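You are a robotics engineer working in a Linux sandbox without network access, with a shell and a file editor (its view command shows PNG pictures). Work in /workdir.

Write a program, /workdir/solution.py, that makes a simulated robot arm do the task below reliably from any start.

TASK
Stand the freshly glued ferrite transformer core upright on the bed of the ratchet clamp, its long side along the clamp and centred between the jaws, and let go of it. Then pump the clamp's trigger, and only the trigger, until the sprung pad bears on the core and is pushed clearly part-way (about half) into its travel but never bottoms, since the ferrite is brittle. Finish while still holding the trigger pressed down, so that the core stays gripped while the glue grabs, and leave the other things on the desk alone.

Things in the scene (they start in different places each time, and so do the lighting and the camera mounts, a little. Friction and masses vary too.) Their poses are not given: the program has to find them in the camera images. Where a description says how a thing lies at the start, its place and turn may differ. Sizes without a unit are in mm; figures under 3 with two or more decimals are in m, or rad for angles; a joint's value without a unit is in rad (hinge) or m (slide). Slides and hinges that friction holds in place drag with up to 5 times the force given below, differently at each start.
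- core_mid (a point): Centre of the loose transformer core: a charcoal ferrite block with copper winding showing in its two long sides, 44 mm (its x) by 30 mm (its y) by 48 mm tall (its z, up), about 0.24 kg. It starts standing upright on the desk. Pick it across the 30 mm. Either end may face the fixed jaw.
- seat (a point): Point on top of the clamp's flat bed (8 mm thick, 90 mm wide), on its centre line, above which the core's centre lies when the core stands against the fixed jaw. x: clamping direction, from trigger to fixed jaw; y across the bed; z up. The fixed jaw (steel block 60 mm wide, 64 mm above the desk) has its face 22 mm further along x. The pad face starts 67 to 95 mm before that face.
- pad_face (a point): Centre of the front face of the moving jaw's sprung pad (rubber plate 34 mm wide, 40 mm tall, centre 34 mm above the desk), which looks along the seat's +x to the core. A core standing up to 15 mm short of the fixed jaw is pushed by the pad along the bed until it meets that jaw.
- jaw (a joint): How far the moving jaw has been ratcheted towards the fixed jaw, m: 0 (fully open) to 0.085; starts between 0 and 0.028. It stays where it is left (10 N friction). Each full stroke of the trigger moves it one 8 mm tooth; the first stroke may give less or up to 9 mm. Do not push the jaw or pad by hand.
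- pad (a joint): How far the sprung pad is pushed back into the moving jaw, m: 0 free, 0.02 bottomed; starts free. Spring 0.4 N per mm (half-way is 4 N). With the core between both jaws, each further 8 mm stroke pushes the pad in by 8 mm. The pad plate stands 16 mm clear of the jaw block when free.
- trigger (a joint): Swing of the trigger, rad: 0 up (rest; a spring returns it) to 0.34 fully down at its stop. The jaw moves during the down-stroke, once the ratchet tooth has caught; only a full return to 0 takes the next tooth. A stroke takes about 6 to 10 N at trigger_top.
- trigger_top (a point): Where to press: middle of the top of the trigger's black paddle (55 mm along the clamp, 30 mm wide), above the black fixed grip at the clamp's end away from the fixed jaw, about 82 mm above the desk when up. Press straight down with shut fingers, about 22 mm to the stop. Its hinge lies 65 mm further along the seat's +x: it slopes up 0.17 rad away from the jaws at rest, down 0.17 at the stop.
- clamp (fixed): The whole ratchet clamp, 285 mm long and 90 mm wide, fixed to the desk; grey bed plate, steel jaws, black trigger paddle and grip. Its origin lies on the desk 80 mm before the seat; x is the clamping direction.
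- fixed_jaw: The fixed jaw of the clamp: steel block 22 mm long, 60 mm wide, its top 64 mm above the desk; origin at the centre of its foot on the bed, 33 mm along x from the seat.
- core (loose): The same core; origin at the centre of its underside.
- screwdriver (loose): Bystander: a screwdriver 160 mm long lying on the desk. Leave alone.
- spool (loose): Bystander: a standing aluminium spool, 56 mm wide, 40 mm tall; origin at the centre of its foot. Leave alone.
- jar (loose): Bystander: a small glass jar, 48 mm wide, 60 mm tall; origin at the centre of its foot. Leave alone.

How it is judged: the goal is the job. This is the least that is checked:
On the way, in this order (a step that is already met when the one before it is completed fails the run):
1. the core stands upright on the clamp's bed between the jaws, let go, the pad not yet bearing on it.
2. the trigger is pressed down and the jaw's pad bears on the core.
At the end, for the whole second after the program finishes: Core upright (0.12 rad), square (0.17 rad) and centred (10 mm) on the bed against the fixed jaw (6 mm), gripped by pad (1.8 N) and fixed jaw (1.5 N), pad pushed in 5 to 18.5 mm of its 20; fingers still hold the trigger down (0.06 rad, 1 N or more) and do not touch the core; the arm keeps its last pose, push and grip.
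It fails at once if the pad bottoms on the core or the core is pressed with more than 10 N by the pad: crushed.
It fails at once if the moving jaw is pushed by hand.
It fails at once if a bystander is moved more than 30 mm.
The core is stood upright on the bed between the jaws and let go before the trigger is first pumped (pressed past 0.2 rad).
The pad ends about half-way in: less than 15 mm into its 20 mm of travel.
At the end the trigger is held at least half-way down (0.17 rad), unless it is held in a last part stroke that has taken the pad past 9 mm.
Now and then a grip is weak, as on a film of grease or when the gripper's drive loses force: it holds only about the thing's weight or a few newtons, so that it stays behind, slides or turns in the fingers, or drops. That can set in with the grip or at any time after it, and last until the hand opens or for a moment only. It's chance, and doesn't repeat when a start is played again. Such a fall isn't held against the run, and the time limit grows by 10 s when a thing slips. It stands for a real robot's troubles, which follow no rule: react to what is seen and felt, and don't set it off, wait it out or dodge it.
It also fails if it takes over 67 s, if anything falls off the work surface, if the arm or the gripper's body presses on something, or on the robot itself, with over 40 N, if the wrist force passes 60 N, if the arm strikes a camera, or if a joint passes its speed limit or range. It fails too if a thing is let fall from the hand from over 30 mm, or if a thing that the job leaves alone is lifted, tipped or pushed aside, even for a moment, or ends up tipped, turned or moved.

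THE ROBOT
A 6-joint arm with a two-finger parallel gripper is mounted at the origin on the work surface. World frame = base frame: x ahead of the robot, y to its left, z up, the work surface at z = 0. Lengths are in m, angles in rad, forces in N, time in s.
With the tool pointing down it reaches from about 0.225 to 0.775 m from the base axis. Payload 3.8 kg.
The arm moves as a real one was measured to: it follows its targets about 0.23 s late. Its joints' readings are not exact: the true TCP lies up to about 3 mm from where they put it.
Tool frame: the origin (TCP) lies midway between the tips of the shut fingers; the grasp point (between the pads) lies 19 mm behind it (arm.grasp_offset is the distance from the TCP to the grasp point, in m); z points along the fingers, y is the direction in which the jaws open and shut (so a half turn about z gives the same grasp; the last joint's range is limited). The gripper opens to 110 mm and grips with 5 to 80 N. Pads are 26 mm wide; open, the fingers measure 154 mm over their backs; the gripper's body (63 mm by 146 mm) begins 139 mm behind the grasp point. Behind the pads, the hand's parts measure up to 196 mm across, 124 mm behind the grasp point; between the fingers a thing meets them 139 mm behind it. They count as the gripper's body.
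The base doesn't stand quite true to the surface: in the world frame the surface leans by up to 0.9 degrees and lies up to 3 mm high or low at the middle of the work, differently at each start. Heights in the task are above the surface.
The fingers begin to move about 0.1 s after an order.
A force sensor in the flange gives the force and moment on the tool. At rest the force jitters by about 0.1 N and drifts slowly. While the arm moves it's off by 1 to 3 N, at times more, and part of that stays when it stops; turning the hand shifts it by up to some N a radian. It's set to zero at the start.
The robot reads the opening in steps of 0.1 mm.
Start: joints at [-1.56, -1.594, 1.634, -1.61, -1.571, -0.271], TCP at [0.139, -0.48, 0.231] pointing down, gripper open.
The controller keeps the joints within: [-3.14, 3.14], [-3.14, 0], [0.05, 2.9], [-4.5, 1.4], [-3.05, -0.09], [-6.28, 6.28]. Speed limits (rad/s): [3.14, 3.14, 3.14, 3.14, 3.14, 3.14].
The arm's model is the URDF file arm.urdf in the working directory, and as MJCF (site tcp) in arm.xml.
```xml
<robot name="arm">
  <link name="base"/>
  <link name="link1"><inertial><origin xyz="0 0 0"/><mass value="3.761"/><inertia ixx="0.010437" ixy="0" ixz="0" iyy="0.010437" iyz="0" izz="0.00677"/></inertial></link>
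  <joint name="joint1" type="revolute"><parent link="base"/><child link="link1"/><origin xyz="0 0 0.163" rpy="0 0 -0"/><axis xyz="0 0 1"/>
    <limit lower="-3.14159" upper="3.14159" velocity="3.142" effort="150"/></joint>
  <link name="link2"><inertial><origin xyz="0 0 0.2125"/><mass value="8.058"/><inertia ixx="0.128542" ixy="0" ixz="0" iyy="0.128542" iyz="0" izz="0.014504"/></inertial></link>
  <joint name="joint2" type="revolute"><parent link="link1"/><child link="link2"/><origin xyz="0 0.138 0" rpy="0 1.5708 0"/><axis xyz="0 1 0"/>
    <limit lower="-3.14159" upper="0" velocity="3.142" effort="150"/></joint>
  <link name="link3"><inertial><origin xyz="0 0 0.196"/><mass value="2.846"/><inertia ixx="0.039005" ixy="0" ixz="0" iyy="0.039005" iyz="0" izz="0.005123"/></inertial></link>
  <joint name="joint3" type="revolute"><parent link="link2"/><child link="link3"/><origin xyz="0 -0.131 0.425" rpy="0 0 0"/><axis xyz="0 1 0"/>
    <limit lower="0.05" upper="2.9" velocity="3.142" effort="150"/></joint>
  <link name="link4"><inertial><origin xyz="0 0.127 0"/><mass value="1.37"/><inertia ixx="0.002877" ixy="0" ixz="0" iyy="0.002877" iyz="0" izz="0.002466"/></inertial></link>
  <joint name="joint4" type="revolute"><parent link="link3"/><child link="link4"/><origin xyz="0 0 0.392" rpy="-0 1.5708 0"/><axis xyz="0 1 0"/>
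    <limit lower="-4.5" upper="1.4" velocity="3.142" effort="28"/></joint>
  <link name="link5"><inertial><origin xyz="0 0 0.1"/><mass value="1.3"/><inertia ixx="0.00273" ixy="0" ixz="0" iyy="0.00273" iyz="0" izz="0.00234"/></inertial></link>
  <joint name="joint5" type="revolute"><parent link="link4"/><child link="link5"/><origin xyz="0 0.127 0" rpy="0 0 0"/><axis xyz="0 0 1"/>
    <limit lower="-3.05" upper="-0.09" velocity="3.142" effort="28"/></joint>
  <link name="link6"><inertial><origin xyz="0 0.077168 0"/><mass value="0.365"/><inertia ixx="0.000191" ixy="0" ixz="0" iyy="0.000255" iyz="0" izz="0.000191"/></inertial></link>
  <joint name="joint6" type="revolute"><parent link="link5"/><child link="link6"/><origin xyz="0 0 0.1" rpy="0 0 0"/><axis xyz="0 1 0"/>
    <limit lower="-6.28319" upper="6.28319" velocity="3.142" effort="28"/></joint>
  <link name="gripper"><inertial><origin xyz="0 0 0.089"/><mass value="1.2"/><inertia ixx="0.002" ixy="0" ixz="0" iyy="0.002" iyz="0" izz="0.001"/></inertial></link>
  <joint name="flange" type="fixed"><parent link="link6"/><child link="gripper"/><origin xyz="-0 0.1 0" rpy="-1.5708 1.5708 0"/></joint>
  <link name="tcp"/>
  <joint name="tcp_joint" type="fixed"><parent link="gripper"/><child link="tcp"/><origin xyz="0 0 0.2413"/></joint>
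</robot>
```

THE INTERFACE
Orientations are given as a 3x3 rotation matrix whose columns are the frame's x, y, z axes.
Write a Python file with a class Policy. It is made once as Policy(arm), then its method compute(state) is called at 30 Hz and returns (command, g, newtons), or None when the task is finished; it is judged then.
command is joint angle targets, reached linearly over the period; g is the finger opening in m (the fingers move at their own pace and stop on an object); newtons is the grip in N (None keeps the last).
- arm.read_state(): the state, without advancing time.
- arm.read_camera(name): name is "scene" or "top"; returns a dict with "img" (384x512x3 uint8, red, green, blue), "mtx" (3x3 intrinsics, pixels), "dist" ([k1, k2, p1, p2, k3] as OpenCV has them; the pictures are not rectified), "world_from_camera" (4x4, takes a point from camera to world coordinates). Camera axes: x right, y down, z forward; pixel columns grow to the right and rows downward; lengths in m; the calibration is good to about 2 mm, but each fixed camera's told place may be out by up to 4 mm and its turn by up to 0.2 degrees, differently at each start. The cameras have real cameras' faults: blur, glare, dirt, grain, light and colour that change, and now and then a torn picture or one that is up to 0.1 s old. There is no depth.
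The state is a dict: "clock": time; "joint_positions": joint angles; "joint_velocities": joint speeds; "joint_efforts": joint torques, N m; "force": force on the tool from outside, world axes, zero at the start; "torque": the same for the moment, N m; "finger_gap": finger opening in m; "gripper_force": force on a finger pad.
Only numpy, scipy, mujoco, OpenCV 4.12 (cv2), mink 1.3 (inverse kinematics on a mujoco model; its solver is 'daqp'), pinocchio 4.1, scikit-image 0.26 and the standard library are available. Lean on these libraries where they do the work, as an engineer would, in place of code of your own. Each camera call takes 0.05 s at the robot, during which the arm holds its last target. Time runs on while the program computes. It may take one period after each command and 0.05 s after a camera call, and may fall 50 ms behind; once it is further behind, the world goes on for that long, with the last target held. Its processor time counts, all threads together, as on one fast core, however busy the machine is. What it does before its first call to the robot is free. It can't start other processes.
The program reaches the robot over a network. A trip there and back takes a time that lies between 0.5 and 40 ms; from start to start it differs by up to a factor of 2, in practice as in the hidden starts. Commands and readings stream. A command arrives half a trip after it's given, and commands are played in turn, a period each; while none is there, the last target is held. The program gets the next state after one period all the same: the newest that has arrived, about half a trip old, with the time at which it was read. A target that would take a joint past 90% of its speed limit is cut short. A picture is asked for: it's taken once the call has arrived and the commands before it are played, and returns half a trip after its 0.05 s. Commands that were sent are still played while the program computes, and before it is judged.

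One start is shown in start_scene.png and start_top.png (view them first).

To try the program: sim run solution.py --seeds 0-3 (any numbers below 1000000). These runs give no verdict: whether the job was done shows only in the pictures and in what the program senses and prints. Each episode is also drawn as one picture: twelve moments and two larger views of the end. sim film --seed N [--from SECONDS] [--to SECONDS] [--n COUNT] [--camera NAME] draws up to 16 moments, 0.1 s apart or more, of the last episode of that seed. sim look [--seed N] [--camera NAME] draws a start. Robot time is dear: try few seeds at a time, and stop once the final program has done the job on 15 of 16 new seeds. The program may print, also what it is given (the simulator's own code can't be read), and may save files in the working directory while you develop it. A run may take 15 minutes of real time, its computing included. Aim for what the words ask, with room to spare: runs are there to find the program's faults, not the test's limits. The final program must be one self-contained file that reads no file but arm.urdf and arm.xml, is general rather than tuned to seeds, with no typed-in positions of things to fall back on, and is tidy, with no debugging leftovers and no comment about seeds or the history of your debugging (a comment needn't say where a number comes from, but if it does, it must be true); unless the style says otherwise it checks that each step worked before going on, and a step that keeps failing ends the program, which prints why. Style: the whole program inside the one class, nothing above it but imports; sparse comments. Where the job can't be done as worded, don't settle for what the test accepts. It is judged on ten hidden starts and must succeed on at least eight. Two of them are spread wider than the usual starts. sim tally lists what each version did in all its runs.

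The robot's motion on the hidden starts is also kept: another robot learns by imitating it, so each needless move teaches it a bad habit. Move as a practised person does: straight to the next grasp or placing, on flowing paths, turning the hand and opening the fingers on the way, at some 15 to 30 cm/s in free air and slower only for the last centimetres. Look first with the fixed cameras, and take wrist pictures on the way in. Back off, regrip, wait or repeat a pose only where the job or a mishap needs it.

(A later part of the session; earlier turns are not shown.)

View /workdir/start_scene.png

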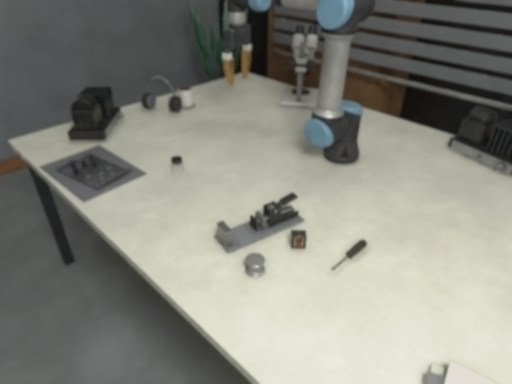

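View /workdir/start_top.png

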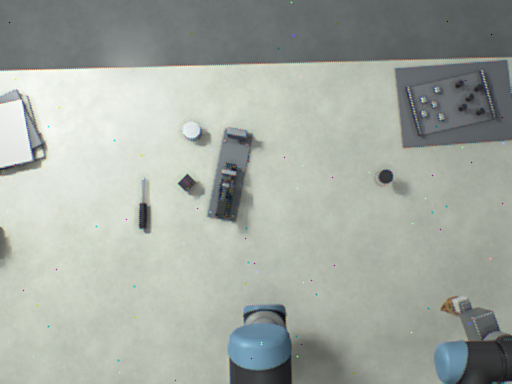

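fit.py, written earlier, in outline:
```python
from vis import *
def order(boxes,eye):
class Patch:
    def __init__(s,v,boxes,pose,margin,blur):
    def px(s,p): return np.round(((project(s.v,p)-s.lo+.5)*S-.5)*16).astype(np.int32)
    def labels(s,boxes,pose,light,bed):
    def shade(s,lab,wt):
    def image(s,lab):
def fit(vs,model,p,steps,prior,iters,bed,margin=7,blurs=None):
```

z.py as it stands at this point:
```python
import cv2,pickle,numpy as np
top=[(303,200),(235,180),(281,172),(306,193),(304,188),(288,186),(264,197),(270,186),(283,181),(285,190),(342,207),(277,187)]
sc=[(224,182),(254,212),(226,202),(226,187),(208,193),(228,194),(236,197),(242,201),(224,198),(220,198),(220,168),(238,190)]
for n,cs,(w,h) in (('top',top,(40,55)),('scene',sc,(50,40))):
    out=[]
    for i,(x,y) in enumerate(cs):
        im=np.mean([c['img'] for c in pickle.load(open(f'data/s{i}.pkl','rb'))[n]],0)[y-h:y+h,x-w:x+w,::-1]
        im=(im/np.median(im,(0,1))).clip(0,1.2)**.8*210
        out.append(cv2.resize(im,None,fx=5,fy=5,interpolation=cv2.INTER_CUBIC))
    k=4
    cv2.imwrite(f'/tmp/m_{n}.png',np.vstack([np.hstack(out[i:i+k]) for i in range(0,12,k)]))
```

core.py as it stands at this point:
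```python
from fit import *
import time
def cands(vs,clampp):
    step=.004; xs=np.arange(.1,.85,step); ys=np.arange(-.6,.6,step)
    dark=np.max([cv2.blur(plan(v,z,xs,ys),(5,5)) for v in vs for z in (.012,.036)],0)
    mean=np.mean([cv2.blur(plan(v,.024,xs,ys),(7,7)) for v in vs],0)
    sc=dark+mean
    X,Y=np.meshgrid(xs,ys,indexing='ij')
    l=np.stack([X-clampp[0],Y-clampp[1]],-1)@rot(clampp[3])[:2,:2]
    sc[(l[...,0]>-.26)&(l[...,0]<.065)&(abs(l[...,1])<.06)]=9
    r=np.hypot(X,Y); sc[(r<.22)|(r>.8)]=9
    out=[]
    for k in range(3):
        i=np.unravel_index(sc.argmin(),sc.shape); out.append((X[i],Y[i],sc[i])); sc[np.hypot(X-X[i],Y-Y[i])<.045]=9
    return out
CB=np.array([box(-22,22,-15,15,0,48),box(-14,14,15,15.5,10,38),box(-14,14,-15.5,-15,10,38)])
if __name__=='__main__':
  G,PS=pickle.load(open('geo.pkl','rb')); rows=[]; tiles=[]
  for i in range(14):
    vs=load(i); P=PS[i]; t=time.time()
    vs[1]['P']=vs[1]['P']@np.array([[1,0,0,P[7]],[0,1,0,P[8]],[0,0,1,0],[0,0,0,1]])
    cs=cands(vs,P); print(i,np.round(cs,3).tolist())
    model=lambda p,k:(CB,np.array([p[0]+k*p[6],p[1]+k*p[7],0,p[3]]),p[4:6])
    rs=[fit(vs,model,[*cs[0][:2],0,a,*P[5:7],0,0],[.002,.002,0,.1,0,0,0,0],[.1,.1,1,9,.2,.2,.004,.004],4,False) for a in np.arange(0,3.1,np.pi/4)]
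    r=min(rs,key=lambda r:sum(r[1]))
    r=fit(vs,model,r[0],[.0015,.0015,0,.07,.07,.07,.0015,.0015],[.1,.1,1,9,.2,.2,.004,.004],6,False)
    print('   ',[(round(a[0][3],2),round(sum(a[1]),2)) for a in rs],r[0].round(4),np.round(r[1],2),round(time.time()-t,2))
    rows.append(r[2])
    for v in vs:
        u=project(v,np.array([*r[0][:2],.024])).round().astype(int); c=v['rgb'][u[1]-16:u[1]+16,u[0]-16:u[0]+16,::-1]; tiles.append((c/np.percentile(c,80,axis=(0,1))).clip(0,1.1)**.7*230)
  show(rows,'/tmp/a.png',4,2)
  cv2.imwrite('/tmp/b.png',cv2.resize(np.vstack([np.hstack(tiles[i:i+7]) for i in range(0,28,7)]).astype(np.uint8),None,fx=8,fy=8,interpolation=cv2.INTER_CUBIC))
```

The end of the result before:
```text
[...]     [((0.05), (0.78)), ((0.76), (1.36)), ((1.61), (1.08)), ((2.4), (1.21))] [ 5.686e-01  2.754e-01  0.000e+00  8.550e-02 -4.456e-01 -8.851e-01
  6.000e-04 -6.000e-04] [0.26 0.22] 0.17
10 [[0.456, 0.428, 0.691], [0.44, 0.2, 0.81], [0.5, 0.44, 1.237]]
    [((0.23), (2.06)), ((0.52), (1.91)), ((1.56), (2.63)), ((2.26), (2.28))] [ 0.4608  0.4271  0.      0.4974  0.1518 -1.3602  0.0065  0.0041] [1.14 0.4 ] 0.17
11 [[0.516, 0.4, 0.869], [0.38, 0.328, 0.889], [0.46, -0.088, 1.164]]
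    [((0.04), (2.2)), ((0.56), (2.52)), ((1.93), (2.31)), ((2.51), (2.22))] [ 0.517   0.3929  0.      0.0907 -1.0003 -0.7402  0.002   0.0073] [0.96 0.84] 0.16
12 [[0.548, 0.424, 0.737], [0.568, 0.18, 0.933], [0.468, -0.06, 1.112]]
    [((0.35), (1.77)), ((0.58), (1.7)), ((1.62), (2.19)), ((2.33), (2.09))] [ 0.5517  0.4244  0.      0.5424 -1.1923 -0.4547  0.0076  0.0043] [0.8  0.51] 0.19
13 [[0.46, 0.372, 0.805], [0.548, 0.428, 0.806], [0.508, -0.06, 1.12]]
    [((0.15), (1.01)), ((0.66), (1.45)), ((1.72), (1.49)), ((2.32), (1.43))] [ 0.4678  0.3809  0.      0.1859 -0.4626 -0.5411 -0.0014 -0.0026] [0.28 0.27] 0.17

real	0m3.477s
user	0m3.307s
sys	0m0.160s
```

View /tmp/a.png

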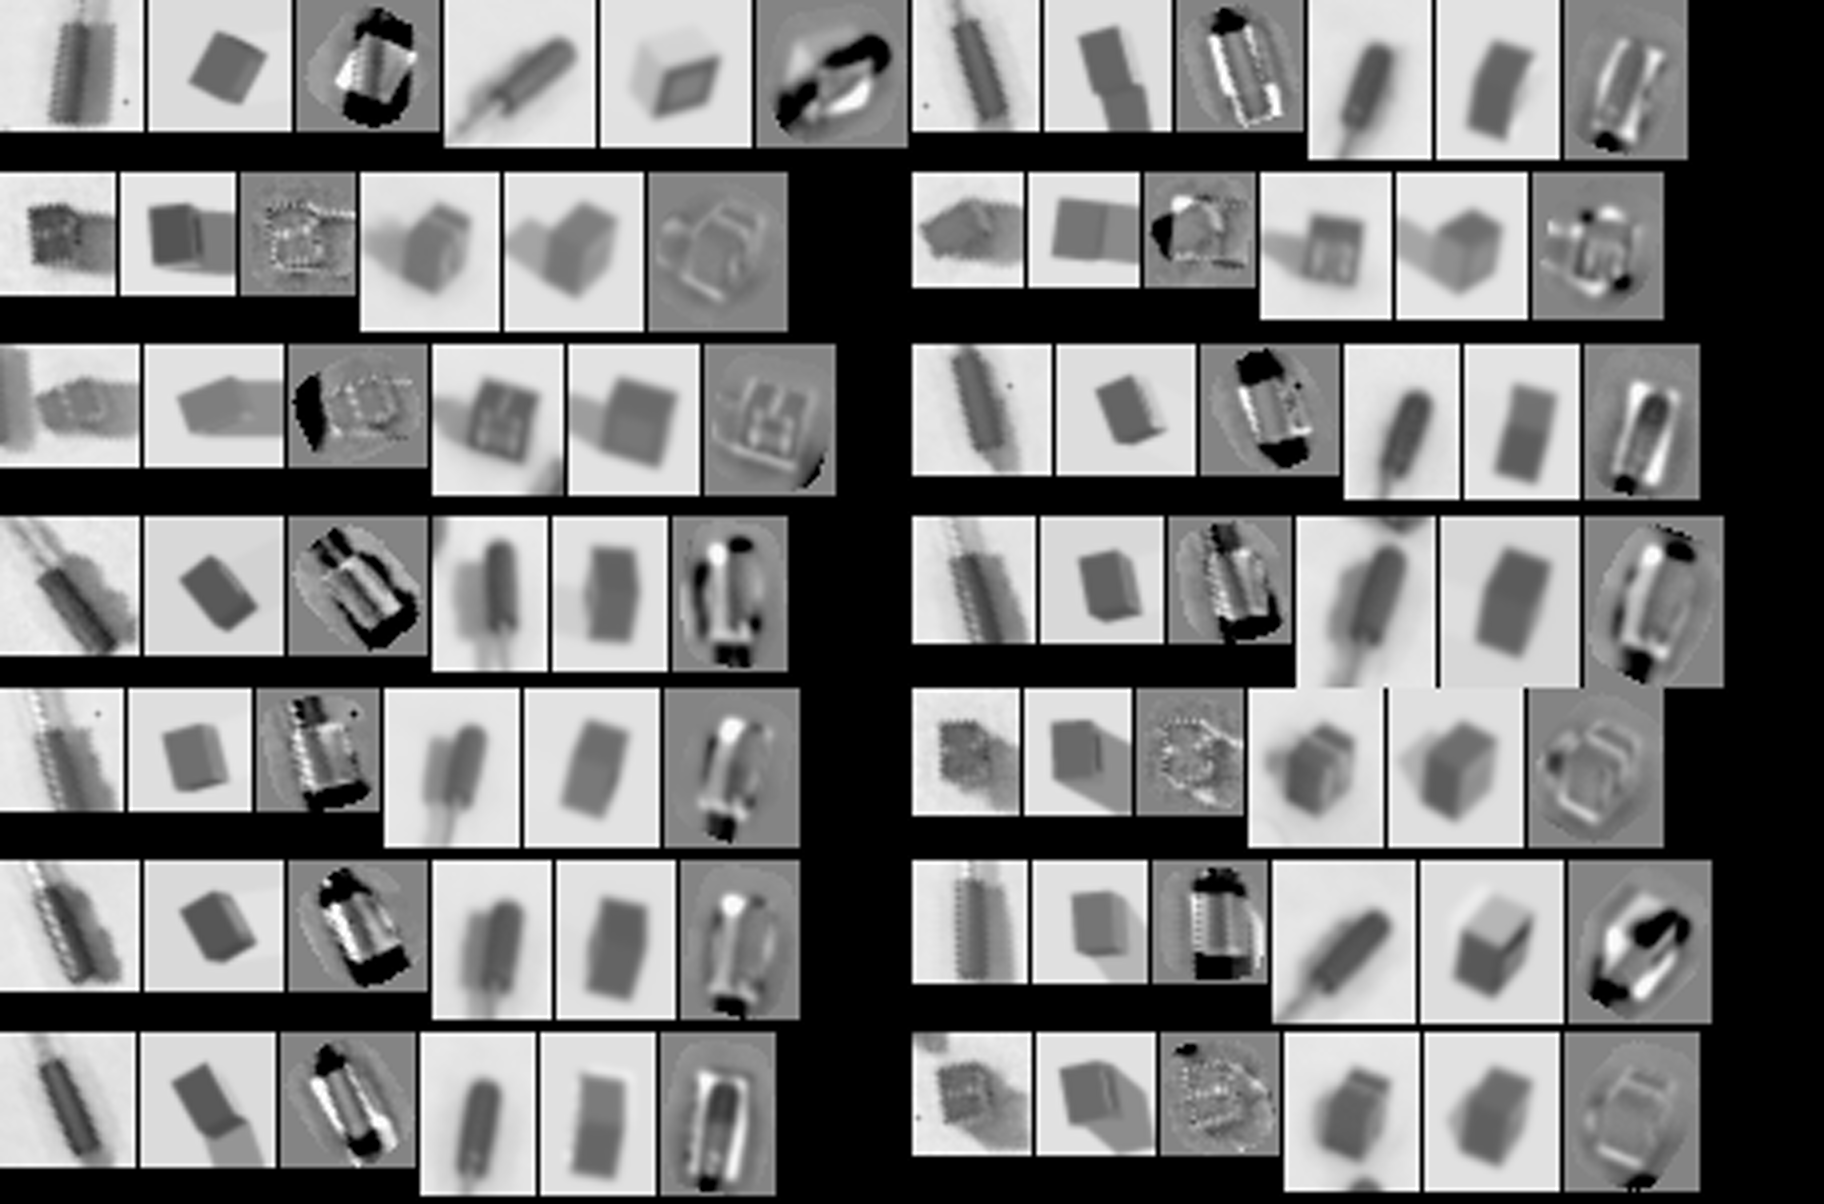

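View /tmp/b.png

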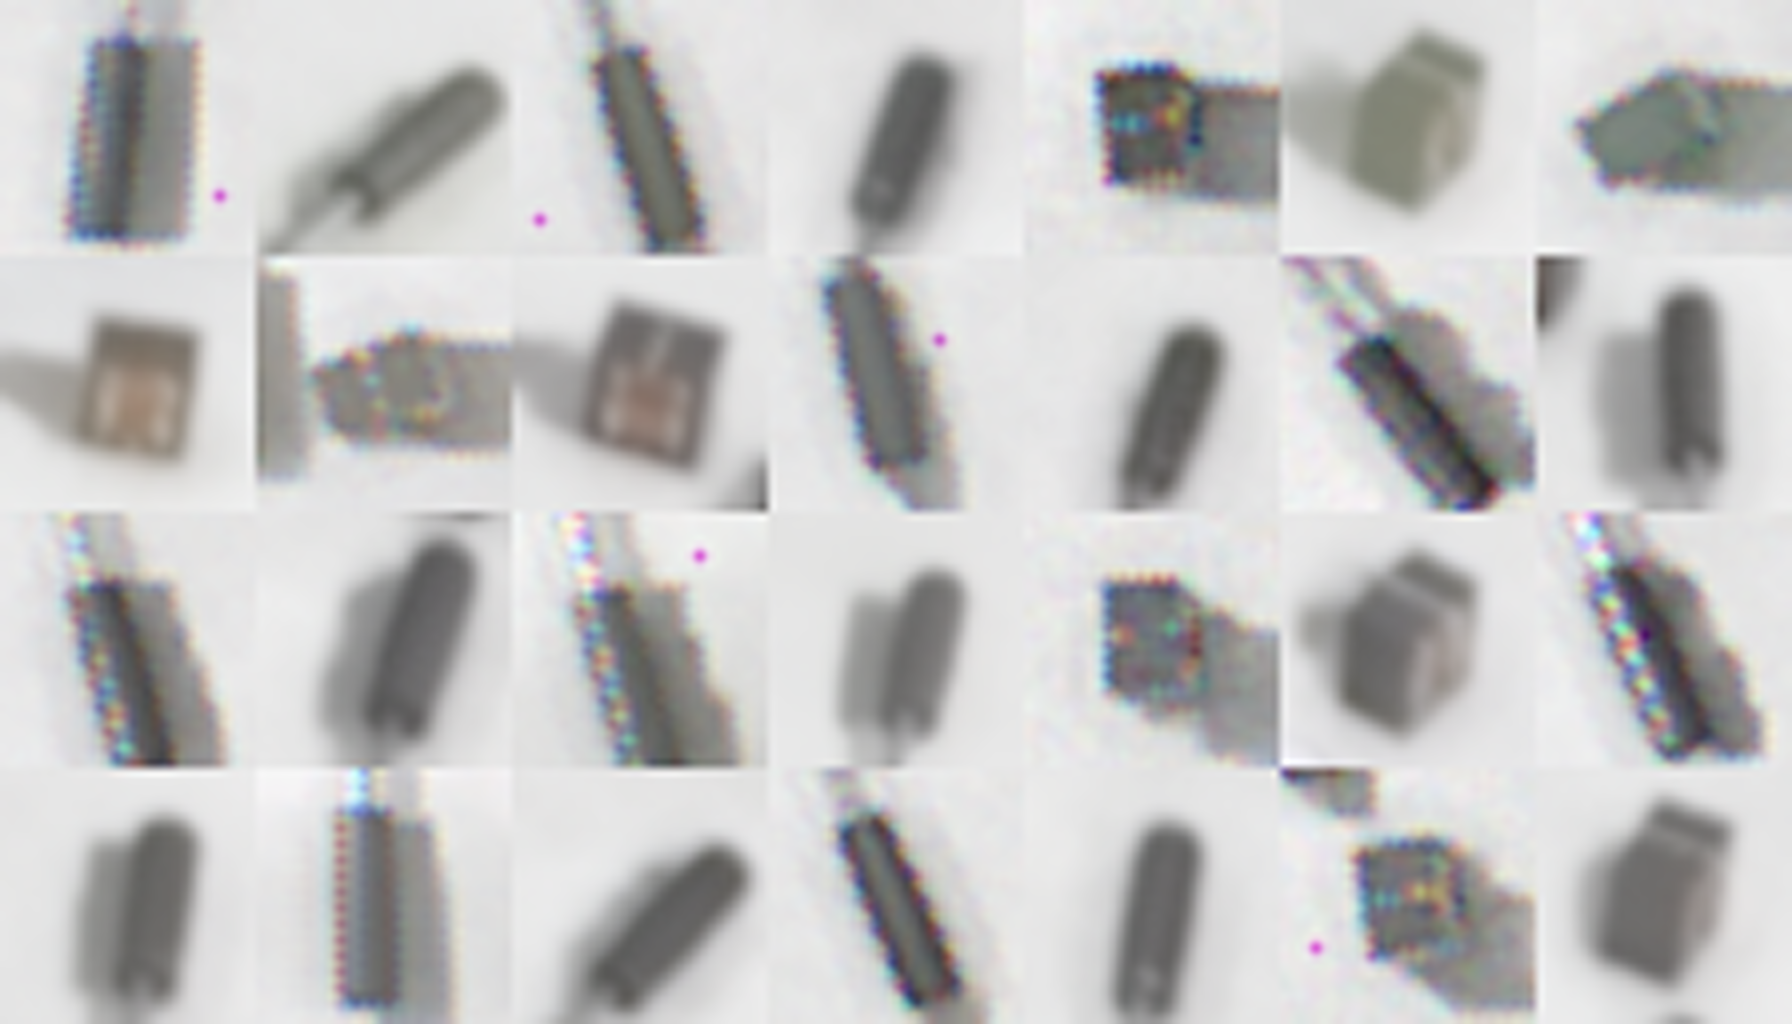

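```bash
cd /workdir; cat > solution.py <<'E'
import itertools
from types import SimpleNamespace

import cv2
import mink
import mujoco
import numpy as np


class Policy:
    """Stands the core in the ratchet clamp, then pumps the trigger until the pad is half-way in.

    A pose is (x, y, z, yaw). The clamp's frame has its origin on the desk below the seat.
    """

    class Failure(Exception):
        pass

    DT = 1 / 30
    UP = np.array([0.0, 0.0, 1.0])
    BED = 0.008
    TRIGGER = np.array([-0.200, 0.0, 0.082])
    CONTACT = 0.051  # jaw travel at which the pad meets a seated core
    TOOTH = 0.008
    GRASP_HEIGHT = 0.018
    OPEN = 0.062
    GRIP = 30.0

    FINE = 4  # supersampling of the drawn models
    BLUR = {"top": 0.6, "scene": 1.1}
    CORNERS = np.array(list(itertools.product((0, 1), repeat=3)))
    FACES = np.array([[0, 1, 3, 2], [4, 6, 7, 5], [0, 4, 5, 1], [2, 3, 7, 6], [1, 5, 7, 3], [0, 2, 6, 4]])

    def __init__(self, arm):
        cv2.setNumThreads(1)
        self.arm = arm
        model = mujoco.MjModel.from_xml_path("arm.xml")
        self.planned = mink.Configuration(model)
        self.measured = mink.Configuration(model)
        self.task = mink.FrameTask("tcp", "site", position_cost=1.0, orientation_cost=0.5)
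        self.script = self.job()
        self.gap, self.grip = 0.11, self.GRIP
        self.state = None

    def compute(self, state):
        self.state = state
        try:
            next(self.script)
        except StopIteration:
            return None
        except self.Failure as why:
            print("Stopped:", why)
            return None
        return self.joint_targets(), self.gap, self.grip

    # ---------- the job ----------

    def job(self):
        self.planned.update(self.state["joint_positions"])
        self.target = self.hand()
        views = self.look(3)
        self.find_clamp(views)
        core = self.find_core(views)
        yield from self.pick(core)
        yield from self.place()
        yield from self.pump()

    def pick(self, core):
        yaw = self.nearest(core[3], self.nearest(self.clamp[3], self.target[3]))
        grasp = core[:3] + self.GRASP_HEIGHT * self.UP
        self.gap = self.OPEN
        yield from self.move([grasp + 0.11 * self.UP, grasp], yaw, blend=0.07, creep=0.02)
        yield from self.wait(0.25)
        self.gap = 0.0
        yield from self.wait(0.6)
        self.look(2)

    def place(self):
        spot = self.on_clamp([-0.010, 0, self.BED + self.GRASP_HEIGHT])
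        yaw = self.nearest(self.clamp[3], self.target[3])
        yield from self.move([self.target[:3] + 0.09 * self.UP, spot + 0.085 * self.UP, spot + 0.012 * self.UP], yaw, creep=0.02)
        yield from self.wait(0.4)
        self.look(2)
        zero = self.state["force"][2]
        while self.state["force"][2] - zero < 2 and self.target[2] > spot[2] - 0.012:
            self.target[2] -= 0.012 * self.DT
            yield
        yield from self.wait(0.4)
        self.gap = self.OPEN
        yield from self.wait(0.5)

    def pump(self):
        top = self.on_clamp(self.TRIGGER)
        yield from self.move([self.target[:3] + 0.10 * self.UP, top + 0.045 * self.UP], self.target[3])
        self.gap = 0
        yield from self.wait(0.6)
        yield from self.move([top + 0.012 * self.UP], self.target[3])
        yield from self.wait(0.4)
        self.look(3)
        for _ in range(int((0.063 - self.jaw - 0.003) / self.TOOTH) + 1):
            zero = self.state["force"][2]
            while self.state["force"][2] - zero < 14 and self.target[2] > top[2] - 0.032:
                self.target[2] -= 0.015 * self.DT
                yield
            yield from self.wait(0.3)
            yield from self.move([top + 0.012 * self.UP], self.target[3])
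            yield from self.wait(0.4)
            self.look(3)

    # ---------- motion ----------

    @staticmethod
    def turn(yaw):
        c, s = np.cos(yaw), np.sin(yaw)
        return np.array([[c, -s, 0], [s, c, 0], [0, 0, 1]])

    @staticmethod
    def nearest(yaw, to):
        return to + (yaw - to + np.pi / 2) % np.pi - np.pi / 2

    def on_clamp(self, point):
        return self.clamp[:3] + self.turn(self.clamp[3]) @ point

    def hand(self):
        self.measured.update(self.state["joint_positions"])
        pose = self.measured.get_transform_frame_to_world("tcp", "site").as_matrix()
        return np.append(pose[:3, 3], np.arctan2(pose[1, 0], pose[0, 0]))

    def joint_targets(self):
        down = mink.SO3.from_matrix(self.turn(self.target[3]) @ np.diag([1.0, -1.0, -1.0]))
        self.task.set_target(mink.SE3.from_rotation_and_translation(down, self.target[:3]))
        for _ in range(2):
            self.planned.integrate_inplace(mink.solve_ik(self.planned, [self.task], 1.0, "daqp", 1e-8), 1.0)
        return self.planned.q.copy()

    def wait(self, seconds):
        for _ in range(round(seconds / self.DT)):
            yield

    def rounded(self, points, blend):
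        """The polyline from the present target through the points, with its corners rounded."""
        points = np.array([self.target[:3], *points])
        t = np.linspace(0, 1, 20)[:, None]
        path = [points[:1]]
        for k in range(1, len(points) - 1):
            a, b = points[k - 1] - points[k], points[k + 1] - points[k]
            a *= min(0.8 if k == 1 else 0.5, blend / (np.linalg.norm(a) + 1e-9))
            b *= min(0.8 if k == len(points) - 2 else 0.5, blend / (np.linalg.norm(b) + 1e-9))
            path.append(points[k] + a * (1 - t) ** 2 + b * t**2)
        path = np.vstack([*path, points[-1:]])
        along = np.append(0, np.cumsum(np.linalg.norm(np.diff(path, axis=0), axis=1)))
        s = np.linspace(0, along[-1], 200)
        return np.column_stack([np.interp(s, along, axis) for axis in path.T]), s

    def move(self, points, yaw, speed=0.30, blend=0.05, creep=0.0, accel=0.8):
        path, s = self.rounded(points, blend)
        ds = max(s[1], 1e-7)
        phase = np.clip(s / max(s[-1] - blend, 0.6 * s[-1], 1e-7), 0, 1)
        yaws = self.target[3] + (yaw - self.target[3]) * phase**2 * (3 - 2 * phase)
        bend = np.linalg.norm(np.gradient(np.gradient(path, ds, axis=0), ds, axis=0), axis=1)
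        v = np.minimum(speed, np.sqrt(accel / (bend + 1e-6)))
        v = np.minimum(v, 1.5 / (np.abs(np.gradient(yaws, ds)) + 1e-6))
        v[s > s[-1] - creep] = v[s > s[-1] - creep].clip(0, 0.07)
        v[[0, -1]] = 0
        v = np.sqrt((v**2 + 2 * accel * np.abs(s[:, None] - s)).min(axis=1))
        times = np.append(0, np.cumsum(2 * ds / (v[1:] + v[:-1] + 1e-4)))
        poses = np.column_stack([path, yaws])
        for t in np.arange(self.DT, times[-1] + self.DT, self.DT):
            self.target = np.array([np.interp(t, times, axis) for axis in poses.T])
            yield

    # ---------- pictures ----------

    def look(self, count, names=("top", "scene")):
        """Per camera, the brightness relative to the bare desk: the median of a few pictures."""
        views = []
        for name in names:
            frames = []
            for _ in range(count):
                shot = self.arm.read_camera(name)
                grey = cv2.transform(shot["img"].astype(np.float32), np.float32([[0.25, 0.5, 0.25]]))
                small = cv2.resize(cv2.medianBlur(grey, 3), None, fx=0.25, fy=0.25, interpolation=cv2.INTER_AREA)
                desk = cv2.GaussianBlur(cv2.morphologyEx(small, cv2.MORPH_CLOSE, np.ones((1, 25))), (0, 0), 1)
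                frames.append(grey / np.maximum(cv2.resize(desk, grey.shape[::-1]), 8))
            if count == 3:
                a, b, c = frames
                frames = [np.maximum(np.minimum(a, b), np.minimum(np.maximum(a, b), c))]
            grey = cv2.undistort(np.mean(frames, axis=0), shot["mtx"], shot["dist"])
            pose = shot["world_from_camera"]
            views.append(SimpleNamespace(name=name, grey=grey, eye=pose[:3, 3], matrix=shot["mtx"] @ np.linalg.inv(pose)[:3]))
        return views

    @staticmethod
    def project(view, points):
        h = points @ view.matrix[:, :3].T + view.matrix[:, 3]
        return h[..., :2] / h[..., 2:]

    def plan_view(self, view, grid, height):
        pixels = self.project(view, np.dstack([grid, np.full(grid.shape[:2], height)]))
        return cv2.remap(view.grey, pixels.astype(np.float32), None, cv2.INTER_LINEAR, borderValue=1.0)

    @staticmethod
    def desk_grid(step):
        return np.dstack(np.meshgrid(np.arange(0, 0.95, step), np.arange(-0.65, 0.65, step), indexing="ij"))

    # ---------- box models, drawn with their shadows and fitted to the pictures ----------

    def boxes(self, spans):
        """Corners in m of boxes given as (x0, x1, y0, y1, z0, z1) in mm."""
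        spans = np.array(spans, float) / 1000
        return spans[:, None, ::2] + self.CORNERS * (spans[:, None, 1::2] - spans[:, None, ::2])

    def core_boxes(self):
        return self.boxes([(-22, 22, -15, 15, 0, 47.4), (-2.5, 2.5, -14, 14, 47.4, 47.6),
                           (-14, 14, 15, 15.2, 10, 38), (-14, 14, -15.2, -15, 10, 38)])

    def clamp_boxes(self, jaw):
        j = 1000 * jaw - 73
        pad = min(j, -22)
        parts = self.boxes([
            (-236, 49, -45, 45, 0, 8), (22, 44, -30, 30, 8, 64),
            (pad - 5.5, pad, -17, 17, 14, 54), (j - 20.3, pad - 5.5, -16, 16, 28, 40),
            (j - 33.1, j - 20.3, -20.6, 20.6, 8, 59), (j - 151, j - 33.1, -7.6, 7.6, 32, 40),
            (-158.6, -114.2, 11, 19, 8, 74), (-158.6, -114.2, -19, -11, 8, 74),
            (-227, -158.6, -21, 21, 8, 29), (-141, -129.5, -10, 10, 61, 73),
            (-226, -172, -15, 15, 74.5, 80.5), (-172, -141, -6, 6, 74.5, 80.5)])
        parts[-2:, :, 2] -= 0.17 * (parts[-2:, :, 0] - self.TRIGGER[0])
        return parts

    def patch(self, view, parts, pose, margin, on_bed):
        """The piece of a picture around a model, and the faces seen in it, back to front."""
        pixels = self.project(view, parts.reshape(-1, 3) @ self.turn(pose[3]).T + pose[:3])
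        size = np.array(view.grey.shape[::-1])
        lo = np.clip(np.floor(pixels.min(0)) - margin, 0, size - 8).astype(int)
        hi = np.clip(np.ceil(pixels.max(0)) + margin, lo + 8, size).astype(int)
        grey = view.grey[lo[1]:hi[1], lo[0]:hi[0]]
        mask = np.zeros(grey.shape, np.uint8)
        hull = cv2.convexHull((pixels - lo).round().astype(np.int32))
        cv2.fillConvexPoly(mask, hull, 1)
        cv2.polylines(mask, [hull], True, 1, 2 * margin - 2)

        eye = (view.eye - pose[:3]) @ self.turn(pose[3])
        low, high = parts.min(1), parts.max(1)
        beyond = low[None] >= high[:, None] - 1e-5
        hidden_by = (beyond & (eye > low)).any(2) | (beyond.transpose(1, 0, 2) & (eye < high)).any(2)
        hidden_by &= ~hidden_by.T
        left, order = list(range(len(parts))), []
        while left:
            order.append(left.pop(hidden_by[np.ix_(left, left)].sum(0).argmin()))
        faces = (8 * np.array(order)[:, None, None] + self.FACES).reshape(-1, 4)
        a, b, c = parts.reshape(-1, 3)[faces.T[:3]]
        faces = faces[(np.cross(b - a, c - b) * (eye - a)).sum(1) > 0]
        bed_faces = (faces[:, 0] < 8).sum() if on_bed else None
        return SimpleNamespace(view=view, lo=lo, grey=grey, mask=mask > 0, faces=faces, bed_faces=bed_faces,
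                               weight=np.float32(1), shades=np.float32([1, 0.65] + [0.4] * 254))

    def draw(self, patch, parts, pose, light):
        """Label image: 0 desk, 1 shadow on the desk, 2 shadow on the bed, then the faces."""
        def pixels(points):
            return np.round(((self.project(patch.view, points) - patch.lo + 0.5) * self.FINE - 0.5) * 16).astype(np.int32)

        def cast(image, first, floor):
            for corners in pixels(world[first:] + (parts[first:, :, 2:] - floor) * [*light, -1]):
                cv2.fillConvexPoly(image, cv2.convexHull(corners), 1, 8, 4)
            return image

        world = parts @ self.turn(pose[3]).T + pose[:3]
        labels = cast(np.zeros(np.multiply(patch.grey.shape, self.FINE), np.uint8), 0, 0.0)
        for k, quad in enumerate(pixels(world.reshape(-1, 3))[patch.faces]):
            if k == patch.bed_faces:
                labels[(cast(np.zeros_like(labels), 1, self.BED) > 0) & (labels == k + 2)] = 2
            cv2.fillConvexPoly(labels, quad, k + 3, 8, 4)
        return labels

    def picture(self, patch, labels):
        image = cv2.resize(cv2.LUT(labels, patch.shades), patch.grey.shape[::-1], interpolation=cv2.INTER_AREA)
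        return cv2.GaussianBlur(image, (0, 0), self.BLUR[patch.view.name])

    def shade(self, patch, labels):
        """Gives each label the shade that best explains the picture, and returns what is left over."""
        (h, w), n = patch.grey.shape, len(patch.faces) + 3
        cell = (np.arange(h * self.FINE) // self.FINE * w)[:, None] + np.arange(w * self.FINE) // self.FINE
        cover = np.bincount((cell * n + labels).ravel(), minlength=h * w * n).reshape(h, w, n).astype(np.float32)
        cover = cv2.GaussianBlur(cover, (0, 0), self.BLUR[patch.view.name])[patch.mask] / self.FINE**2
        weighted, seen = cover.T * patch.weight, patch.grey[patch.mask]
        usual = np.array([1, 0.65] + [0.35] * (n - 2))
        patch.shades[:n] = np.linalg.solve(weighted @ cover + 0.05 * np.eye(n), weighted @ seen + 0.05 * usual)
        return cover @ patch.shades[:n] - seen

    def fit(self, patches, model, start, steps, spread, rounds):
        """Robust Gauss-Newton fit of model(parameters, view index) -> (parts, pose, light)."""
        start, steps = np.array(start, float), np.array(steps)
        p, free = start.copy(), np.flatnonzero(steps)
        for _ in range(rounds):
            hessian = np.diag(np.array(spread, float)[free] ** -2)
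            gradient, misfit = hessian @ (p - start)[free], 0.0
            for k, patch in enumerate(patches):
                error = self.shade(patch, self.draw(patch, *model(p, k)))
                patch.weight = 1 / (1 + (error / 0.08) ** 2)
                misfit += np.log1p((error / 0.08) ** 2).mean() / len(patches)
                slopes = []
                for d in np.diag(steps)[free]:
                    more, less = (self.picture(patch, self.draw(patch, *model(q, k))) for q in (p + d, p - d))
                    slopes.append((more - less)[patch.mask] / (2 * d.sum()))
                weighted = np.array(slopes) * patch.weight * 100
                hessian += weighted @ np.transpose(slopes)
                gradient += weighted @ error
            p[free] -= np.clip(1.3 * np.linalg.solve(hessian, gradient), -4 * steps[free], 4 * steps[free])
        return p, misfit

    # ---------- finding things ----------

    def fuse(self, views, points):
        """Where the cameras' lines of sight through their own estimates best meet, near the desk."""
        normal, side = np.outer(self.UP, self.UP) * 1.5, np.zeros(3)
        for view, point in zip(views, points):
            ray = (point - view.eye) / np.linalg.norm(point - view.eye)
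            across = np.eye(3) - np.outer(ray, ray)
            normal, side = normal + across, side + across @ point
        return np.linalg.solve(normal, side)

    def rough_clamp(self, top):
        step, half = 0.006, 29
        grid = self.desk_grid(step)
        plan = self.plan_view(top, grid, 0.02).clip(0.2, 0.85)
        cells = np.dstack(np.mgrid[-half:half + 1, -half:half + 1]) * step
        best, pose = 0.0, None
        for yaw in np.arange(-np.pi, np.pi, np.pi / 30):
            axes = self.turn(yaw)[:2, :2]
            x, y = (cells @ axes)[..., 0] - 0.092, np.abs((cells @ axes)[..., 1])
            bed = (x > -0.235) & (x < 0.05) & (y < 0.045)
            ring = (x > -0.26) & (x < 0.075) & (y < 0.07) & ~bed
            body, bare = bed & (x < -0.1) & (y < 0.022), bed & (x > -0.04)
            pattern = ring / ring.sum() - bed / bed.sum() + 0.3 * (bare / bare.sum() - body / body.sum())
            _, score, _, (j, i) = cv2.minMaxLoc(cv2.matchTemplate(plan, pattern.astype(np.float32), cv2.TM_CCORR))
            if score > best:
                best, pose = score, [*(grid[i + half, j + half] + 0.092 * axes[:, 0]), yaw]
        if best < 0.15:
            raise self.Failure("the clamp is not in sight")
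        return pose

    def find_clamp(self, views):
        def model(p, k):
            return self.clamp_boxes(p[3]), np.array([*(p[:2] + k * p[6:8]), 0, p[2]]), p[4:6]

        def best_of(guesses):
            return min(guesses, key=lambda q: np.mean(self.shade(wide, self.draw(wide, *model(q, 0))) ** 2))

        spread = [0.1, 0.1, 1, 0.03, 1, 1, 0.02, 0.02]
        p = np.array([*self.rough_clamp(views[0]), 0.014, 0, 0, 0, 0])
        near = self.patch(views[0], *model(p, 0)[:2], 7, True)
        p, _ = self.fit([near], model, p, [0.003, 0.003, 0.02, 0, 0, 0, 0, 0], spread, 3)
        wide = self.patch(views[0], *model(p, 0)[:2], 14, True)
        p = best_of(np.r_[p[:4], r * np.cos(a), r * np.sin(a), 0, 0] for r in (0.7, 1.3) for a in np.arange(16) * np.pi / 8)
        p = best_of(np.r_[p[:3], jaw, p[4:]] for jaw in np.arange(-0.002, 0.031, 0.004))
        patches = [self.patch(view, *model(p, k)[:2], 10, True) for k, view in enumerate(views)]
        p[6:8] = self.slide(patches[1], *model(p, 1))[1] - p[:2]
        p, misfit = self.fit(patches, model, p, [0.0015, 0.0015, 0.01, 0.0015, 0.05, 0.05, 0.0015, 0.0015], spread, 7)
        self.clamp_seen = [model(p, k)[1] for k in range(2)]
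        self.clamp = np.append(self.fuse(views, [pose[:3] for pose in self.clamp_seen]), p[2])
        self.jaw, self.light = p[3], p[4:6]
        self.misfit = misfit

    def slide(self, patch, parts, pose, light, reach=5):
        """Template match of the drawn model within a few pixels: the score and the matching x, y."""
        template = self.picture(patch, self.draw(patch, parts, pose, light))[reach:-reach, reach:-reach]
        _, score, _, at = cv2.minMaxLoc(cv2.matchTemplate(patch.grey, template, cv2.TM_CCOEFF_NORMED))
        here, *moved = self.project(patch.view, pose[:3] + 0.001 * np.eye(3)[[0, 0, 1]] * [[0], [1], [1]])
        return score, pose[:2] + 0.001 * np.linalg.solve((np.array(moved) - here).T, np.subtract(at, reach))

    def find_core(self, views):
        grid = self.desk_grid(0.004)
        brightness = np.max([cv2.blur(self.plan_view(v, grid, z), (5, 5)) for v in views for z in (0.012, 0.036)], axis=0)
        local = (grid - self.clamp[:2]) @ self.turn(self.clamp[3])[:2, :2]
        radius = np.linalg.norm(grid, axis=2)
        brightness[(np.abs(local - [-0.095, 0]) < [0.165, 0.055]).all(2) | (radius < 0.22) | (radius > 0.8)] = 9
        parts, guesses = self.core_boxes(), []
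        for _ in range(4):
            spot = grid[np.unravel_index(brightness.argmin(), brightness.shape)]
            brightness[np.linalg.norm(grid - spot, axis=2) < 0.04] = 9
            for yaw in np.arange(12) * np.pi / 12:
                pose = np.array([*spot, 0, yaw])
                (a, top), (b, scene) = (self.slide(self.patch(v, parts[:1], pose, 10, False), parts[:1], pose, self.light, 6) for v in views)
                guesses.append((a + b, np.r_[top, yaw, self.light, scene - top]))

        def model(p, k):
            return parts, np.array([*(p[:2] + k * p[5:7]), 0, p[2]]), p[3:5]

        def refine(p, steps, rounds):
            patches = [self.patch(view, *model(p, k)[:2], 5, False) for k, view in enumerate(views)]
            return self.fit(patches, model, p, steps, [0.1, 0.1, 9, 0.2, 0.2, 0.01, 0.01], rounds)

        guesses.sort(key=lambda guess: -guess[0])
        fits = [refine(p, [0.0015, 0.0015, 0.07, 0, 0, 0.0015, 0.0015], 3) for _, p in guesses[:5]]
        p, misfit = refine(min(fits, key=lambda fit: fit[1])[0], [0.0015, 0.0015, 0.07, 0.07, 0.07, 0.0015, 0.0015], 4)
        self.dbg = (guesses[:5], fits, p, misfit, model)
        return np.append(self.fuse(views, [model(p, k)[1][:3] for k in range(2)]), p[2])
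E
cat > off.py <<'E'
import pickle,time,numpy as np,sys
from solution import Policy
from fit import show
class Arm:
    def __init__(s,d): s.d=d; s.i={'top':0,'scene':0}
    def read_camera(s,n): s.i[n]+=1; return s.d[n][(s.i[n]-1)%len(s.d[n])]
def ims(P,views,model,p,bed=False,m=6):
    out=[]
    for k,v in enumerate(views):
        q=P.patch(v,*model(p,k)[:2],m,bed); l=P.draw(q,*model(p,k)); P.shade(q,l); out.append((q.grey,P.picture(q,l),q.mask))
    return out
if __name__=='__main__':
  np.set_printoptions(suppress=True,linewidth=200); rows=[]
  for i in range(14):
    P=Policy(Arm(pickle.load(open(f'data/s{i}.pkl','rb'))))
    t0=time.time(); v=P.look(3); t1=time.time(); P.find_clamp(v); t2=time.time(); c=P.find_core(v); t3=time.time()
    g,f,p,m,model=P.dbg
    print(i,P.clamp.round(4),round(P.jaw*1e3,1),round(P.misfit,2),c.round(3),p[5:].round(4),round(m,2),np.round([t1-t0,t2-t1,t3-t2],2))
    print('     ',np.round([[a[0],a[1][2],b[0][2],b[1]] for a,b in zip(g,f)],2).tolist())
    rows.append(ims(P,v,model,p))
  show(rows,'/tmp/a.png',4,2)
E
export OMP_NUM_THREADS=1 OPENBLAS_NUM_THREADS=1; python3 off.py
```

View /tmp/a.png

```text
0 [ 0.6005 -0.1808 -0.0002 -0.3788] -1.1 0.2 [0.563 0.305 0.001 2.806] [-0.0051 -0.0042] 0.17 [0.03 0.62 0.31]
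      [[1.93, 2.88, 2.81, 0.19], [1.91, 2.62, 2.8, 0.22], [1.86, 2.36, 2.55, 0.37], [1.85, 0.0, -0.3, 0.24], [1.79, 2.09, 2.27, 0.57]]
1 [ 0.6745  0.0894 -0.0022  0.3646] 8.7 0.18 [ 0.479  0.162 -0.002  0.743] [ 0.0106 -0.0002] 0.16 [0.02 0.59 0.31]
      [[1.95, 0.79, 0.75, 0.19], [1.91, 0.52, 0.75, 0.19], [1.87, 1.05, 0.76, 0.2], [1.78, 1.31, 1.19, 0.62], [1.77, 0.26, 0.57, 0.44]]
2 [ 0.6784 -0.0799 -0.0005 -0.3218] 7.4 0.19 [0.494 0.29  0.001 0.126] [-0.0061  0.0005] 0.16 [0.02 0.61 0.33]
      [[1.92, 0.26, 0.14, 0.18], [1.92, 0.0, 0.13, 0.19], [1.87, 2.88, 3.13, 0.33], [1.84, 0.52, 0.28, 0.39], [1.82, 2.62, 2.74, 0.59]]
3 [ 0.6076 -0.1557 -0.0024  0.074 ] -2.9 0.24 [ 0.328  0.26  -0.002  2.045] [0.0092 0.0083] 0.17 [0.02 0.61 0.37]
      [[1.93, 2.09, 2.06, 0.18], [1.89, 1.83, 1.97, 0.25], [1.89, 2.36, 2.09, 0.18], [1.85, 1.05, 1.05, 0.41], [1.84, 0.79, 0.89, 0.43]]
4 [ 0.6494 -0.1923  0.0015 -0.3269] 17.8 0.19 [0.5   0.318 0.002 1.912] [-0.007  -0.0039] 0.3 [0.03 0.58 0.32]
      [[1.76, 1.83, 1.92, 0.32], [1.75, 2.09, 1.93, 0.34], [1.72, 1.57, 1.8, 0.48], [1.71, 0.0, 0.0, 0.53], [1.7, 1.31, 1.32, 0.56]]
5 [ 0.6436 -0.1249 -0.0008 -0.1706] 13.3 0.19 [0.531 0.295 0.001 2.694] [-0.0005 -0.0036] 0.2 [0.03 0.71 0.32]
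      [[1.92, 2.62, 2.69, 0.21], [1.91, 2.88, 2.72, 0.21], [1.88, 2.36, 2.53, 0.33], [1.85, 0.0, -0.26, 0.36], [1.83, 0.26, 0.16, 0.48]]
6 [ 0.6304 -0.0479  0.0002 -0.0909] 15.6 0.26 [0.534 0.251 0.    1.837] [-0.0002 -0.0024] 0.24 [0.02 0.58 0.36]
      [[1.9, 1.83, 1.84, 0.24], [1.87, 2.09, 1.92, 0.31], [1.86, 1.57, 1.82, 0.26], [1.81, 2.36, 2.3, 0.58], [1.8, 1.31, 1.45, 0.58]]
7 [ 0.6517 -0.039  -0.0002 -0.2134] 3.8 0.16 [0.455 0.356 0.001 1.429] [-0.0059  0.0011] 0.22 [0.03 0.62 0.4 ]
      [[1.91, 1.57, 1.46, 0.23], [1.91, 1.31, 1.43, 0.23], [1.84, 1.83, 1.65, 0.45], [1.82, 1.05, 1.28, 0.42], [1.8, 2.09, 2.09, 0.62]]
8 [ 0.666  -0.0553 -0.0017  0.2345] 16.4 0.27 [ 0.51   0.234 -0.002  2.74 ] [0.0093 0.003 ] 0.2 [0.05 0.6  0.31]
      [[1.94, 2.62, 2.72, 0.23], [1.93, 2.88, 2.74, 0.22], [1.89, 2.36, 2.54, 0.32], [1.87, 0.0, -0.24, 0.34], [1.82, 2.09, 2.23, 0.56]]
9 [ 0.6556 -0.0503 -0.0004  0.227 ] 5.9 0.18 [ 0.568  0.277 -0.     0.09 ] [-0.0005  0.0038] 0.25 [0.03 0.55 0.45]
      [[1.89, 0.0, 0.08, 0.25], [1.89, 0.26, 0.09, 0.24], [1.85, 2.88, 3.11, 0.38], [1.82, 0.52, 0.28, 0.48], [1.81, 2.62, 2.8, 0.56]]
10 [ 0.5748 -0.2645 -0.0015 -0.2717] 4.0 0.22 [ 0.437  0.211 -0.     2.671] [0.0031 0.0001] 0.2 [0.05 0.7  0.33]
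      [[1.95, 2.62, 2.67, 0.2], [1.94, 2.88, 2.72, 0.23], [1.91, 2.36, 2.54, 0.29], [1.87, 0.0, -0.28, 0.31], [1.85, 2.09, 2.12, 0.52]]
11 [ 0.6179 -0.0847 -0.0018 -0.3726] 17.6 0.21 [ 0.382  0.333 -0.002  1.962] [0.0126 0.0006] 0.2 [0.04 0.52 0.29]
      [[1.91, 2.09, 1.97, 0.22], [1.91, 1.83, 1.93, 0.23], [1.85, 2.36, 2.04, 0.3], [1.82, 1.05, 0.98, 0.52], [1.82, 0.79, 0.82, 0.49]]
12 [ 0.6599 -0.0504 -0.0015 -0.2508] 12.3 0.34 [ 0.562  0.174 -0.001  0.724] [ 0.006  -0.0024] 0.19 [0.04 0.57 0.28]
      [[1.92, 0.79, 0.74, 0.19], [1.92, 0.79, 0.73, 0.2], [1.88, 0.52, 0.7, 0.23], [1.87, 0.52, 0.69, 0.24], [1.79, 1.05, 0.76, 0.27]]
13 [ 0.6738 -0.0286  0.0013 -0.1878] 4.8 0.19 [0.466 0.38  0.002 0.19 ] [-0.0087 -0.0044] 0.22 [0.03 0.47 0.32]
      [[1.85, 0.26, 0.19, 0.26], [1.83, 0.0, 0.15, 0.31], [1.8, 0.52, 0.44, 0.49], [1.75, 2.88, 3.23, 0.44], [1.73, 0.79, 0.67, 0.68]]
```

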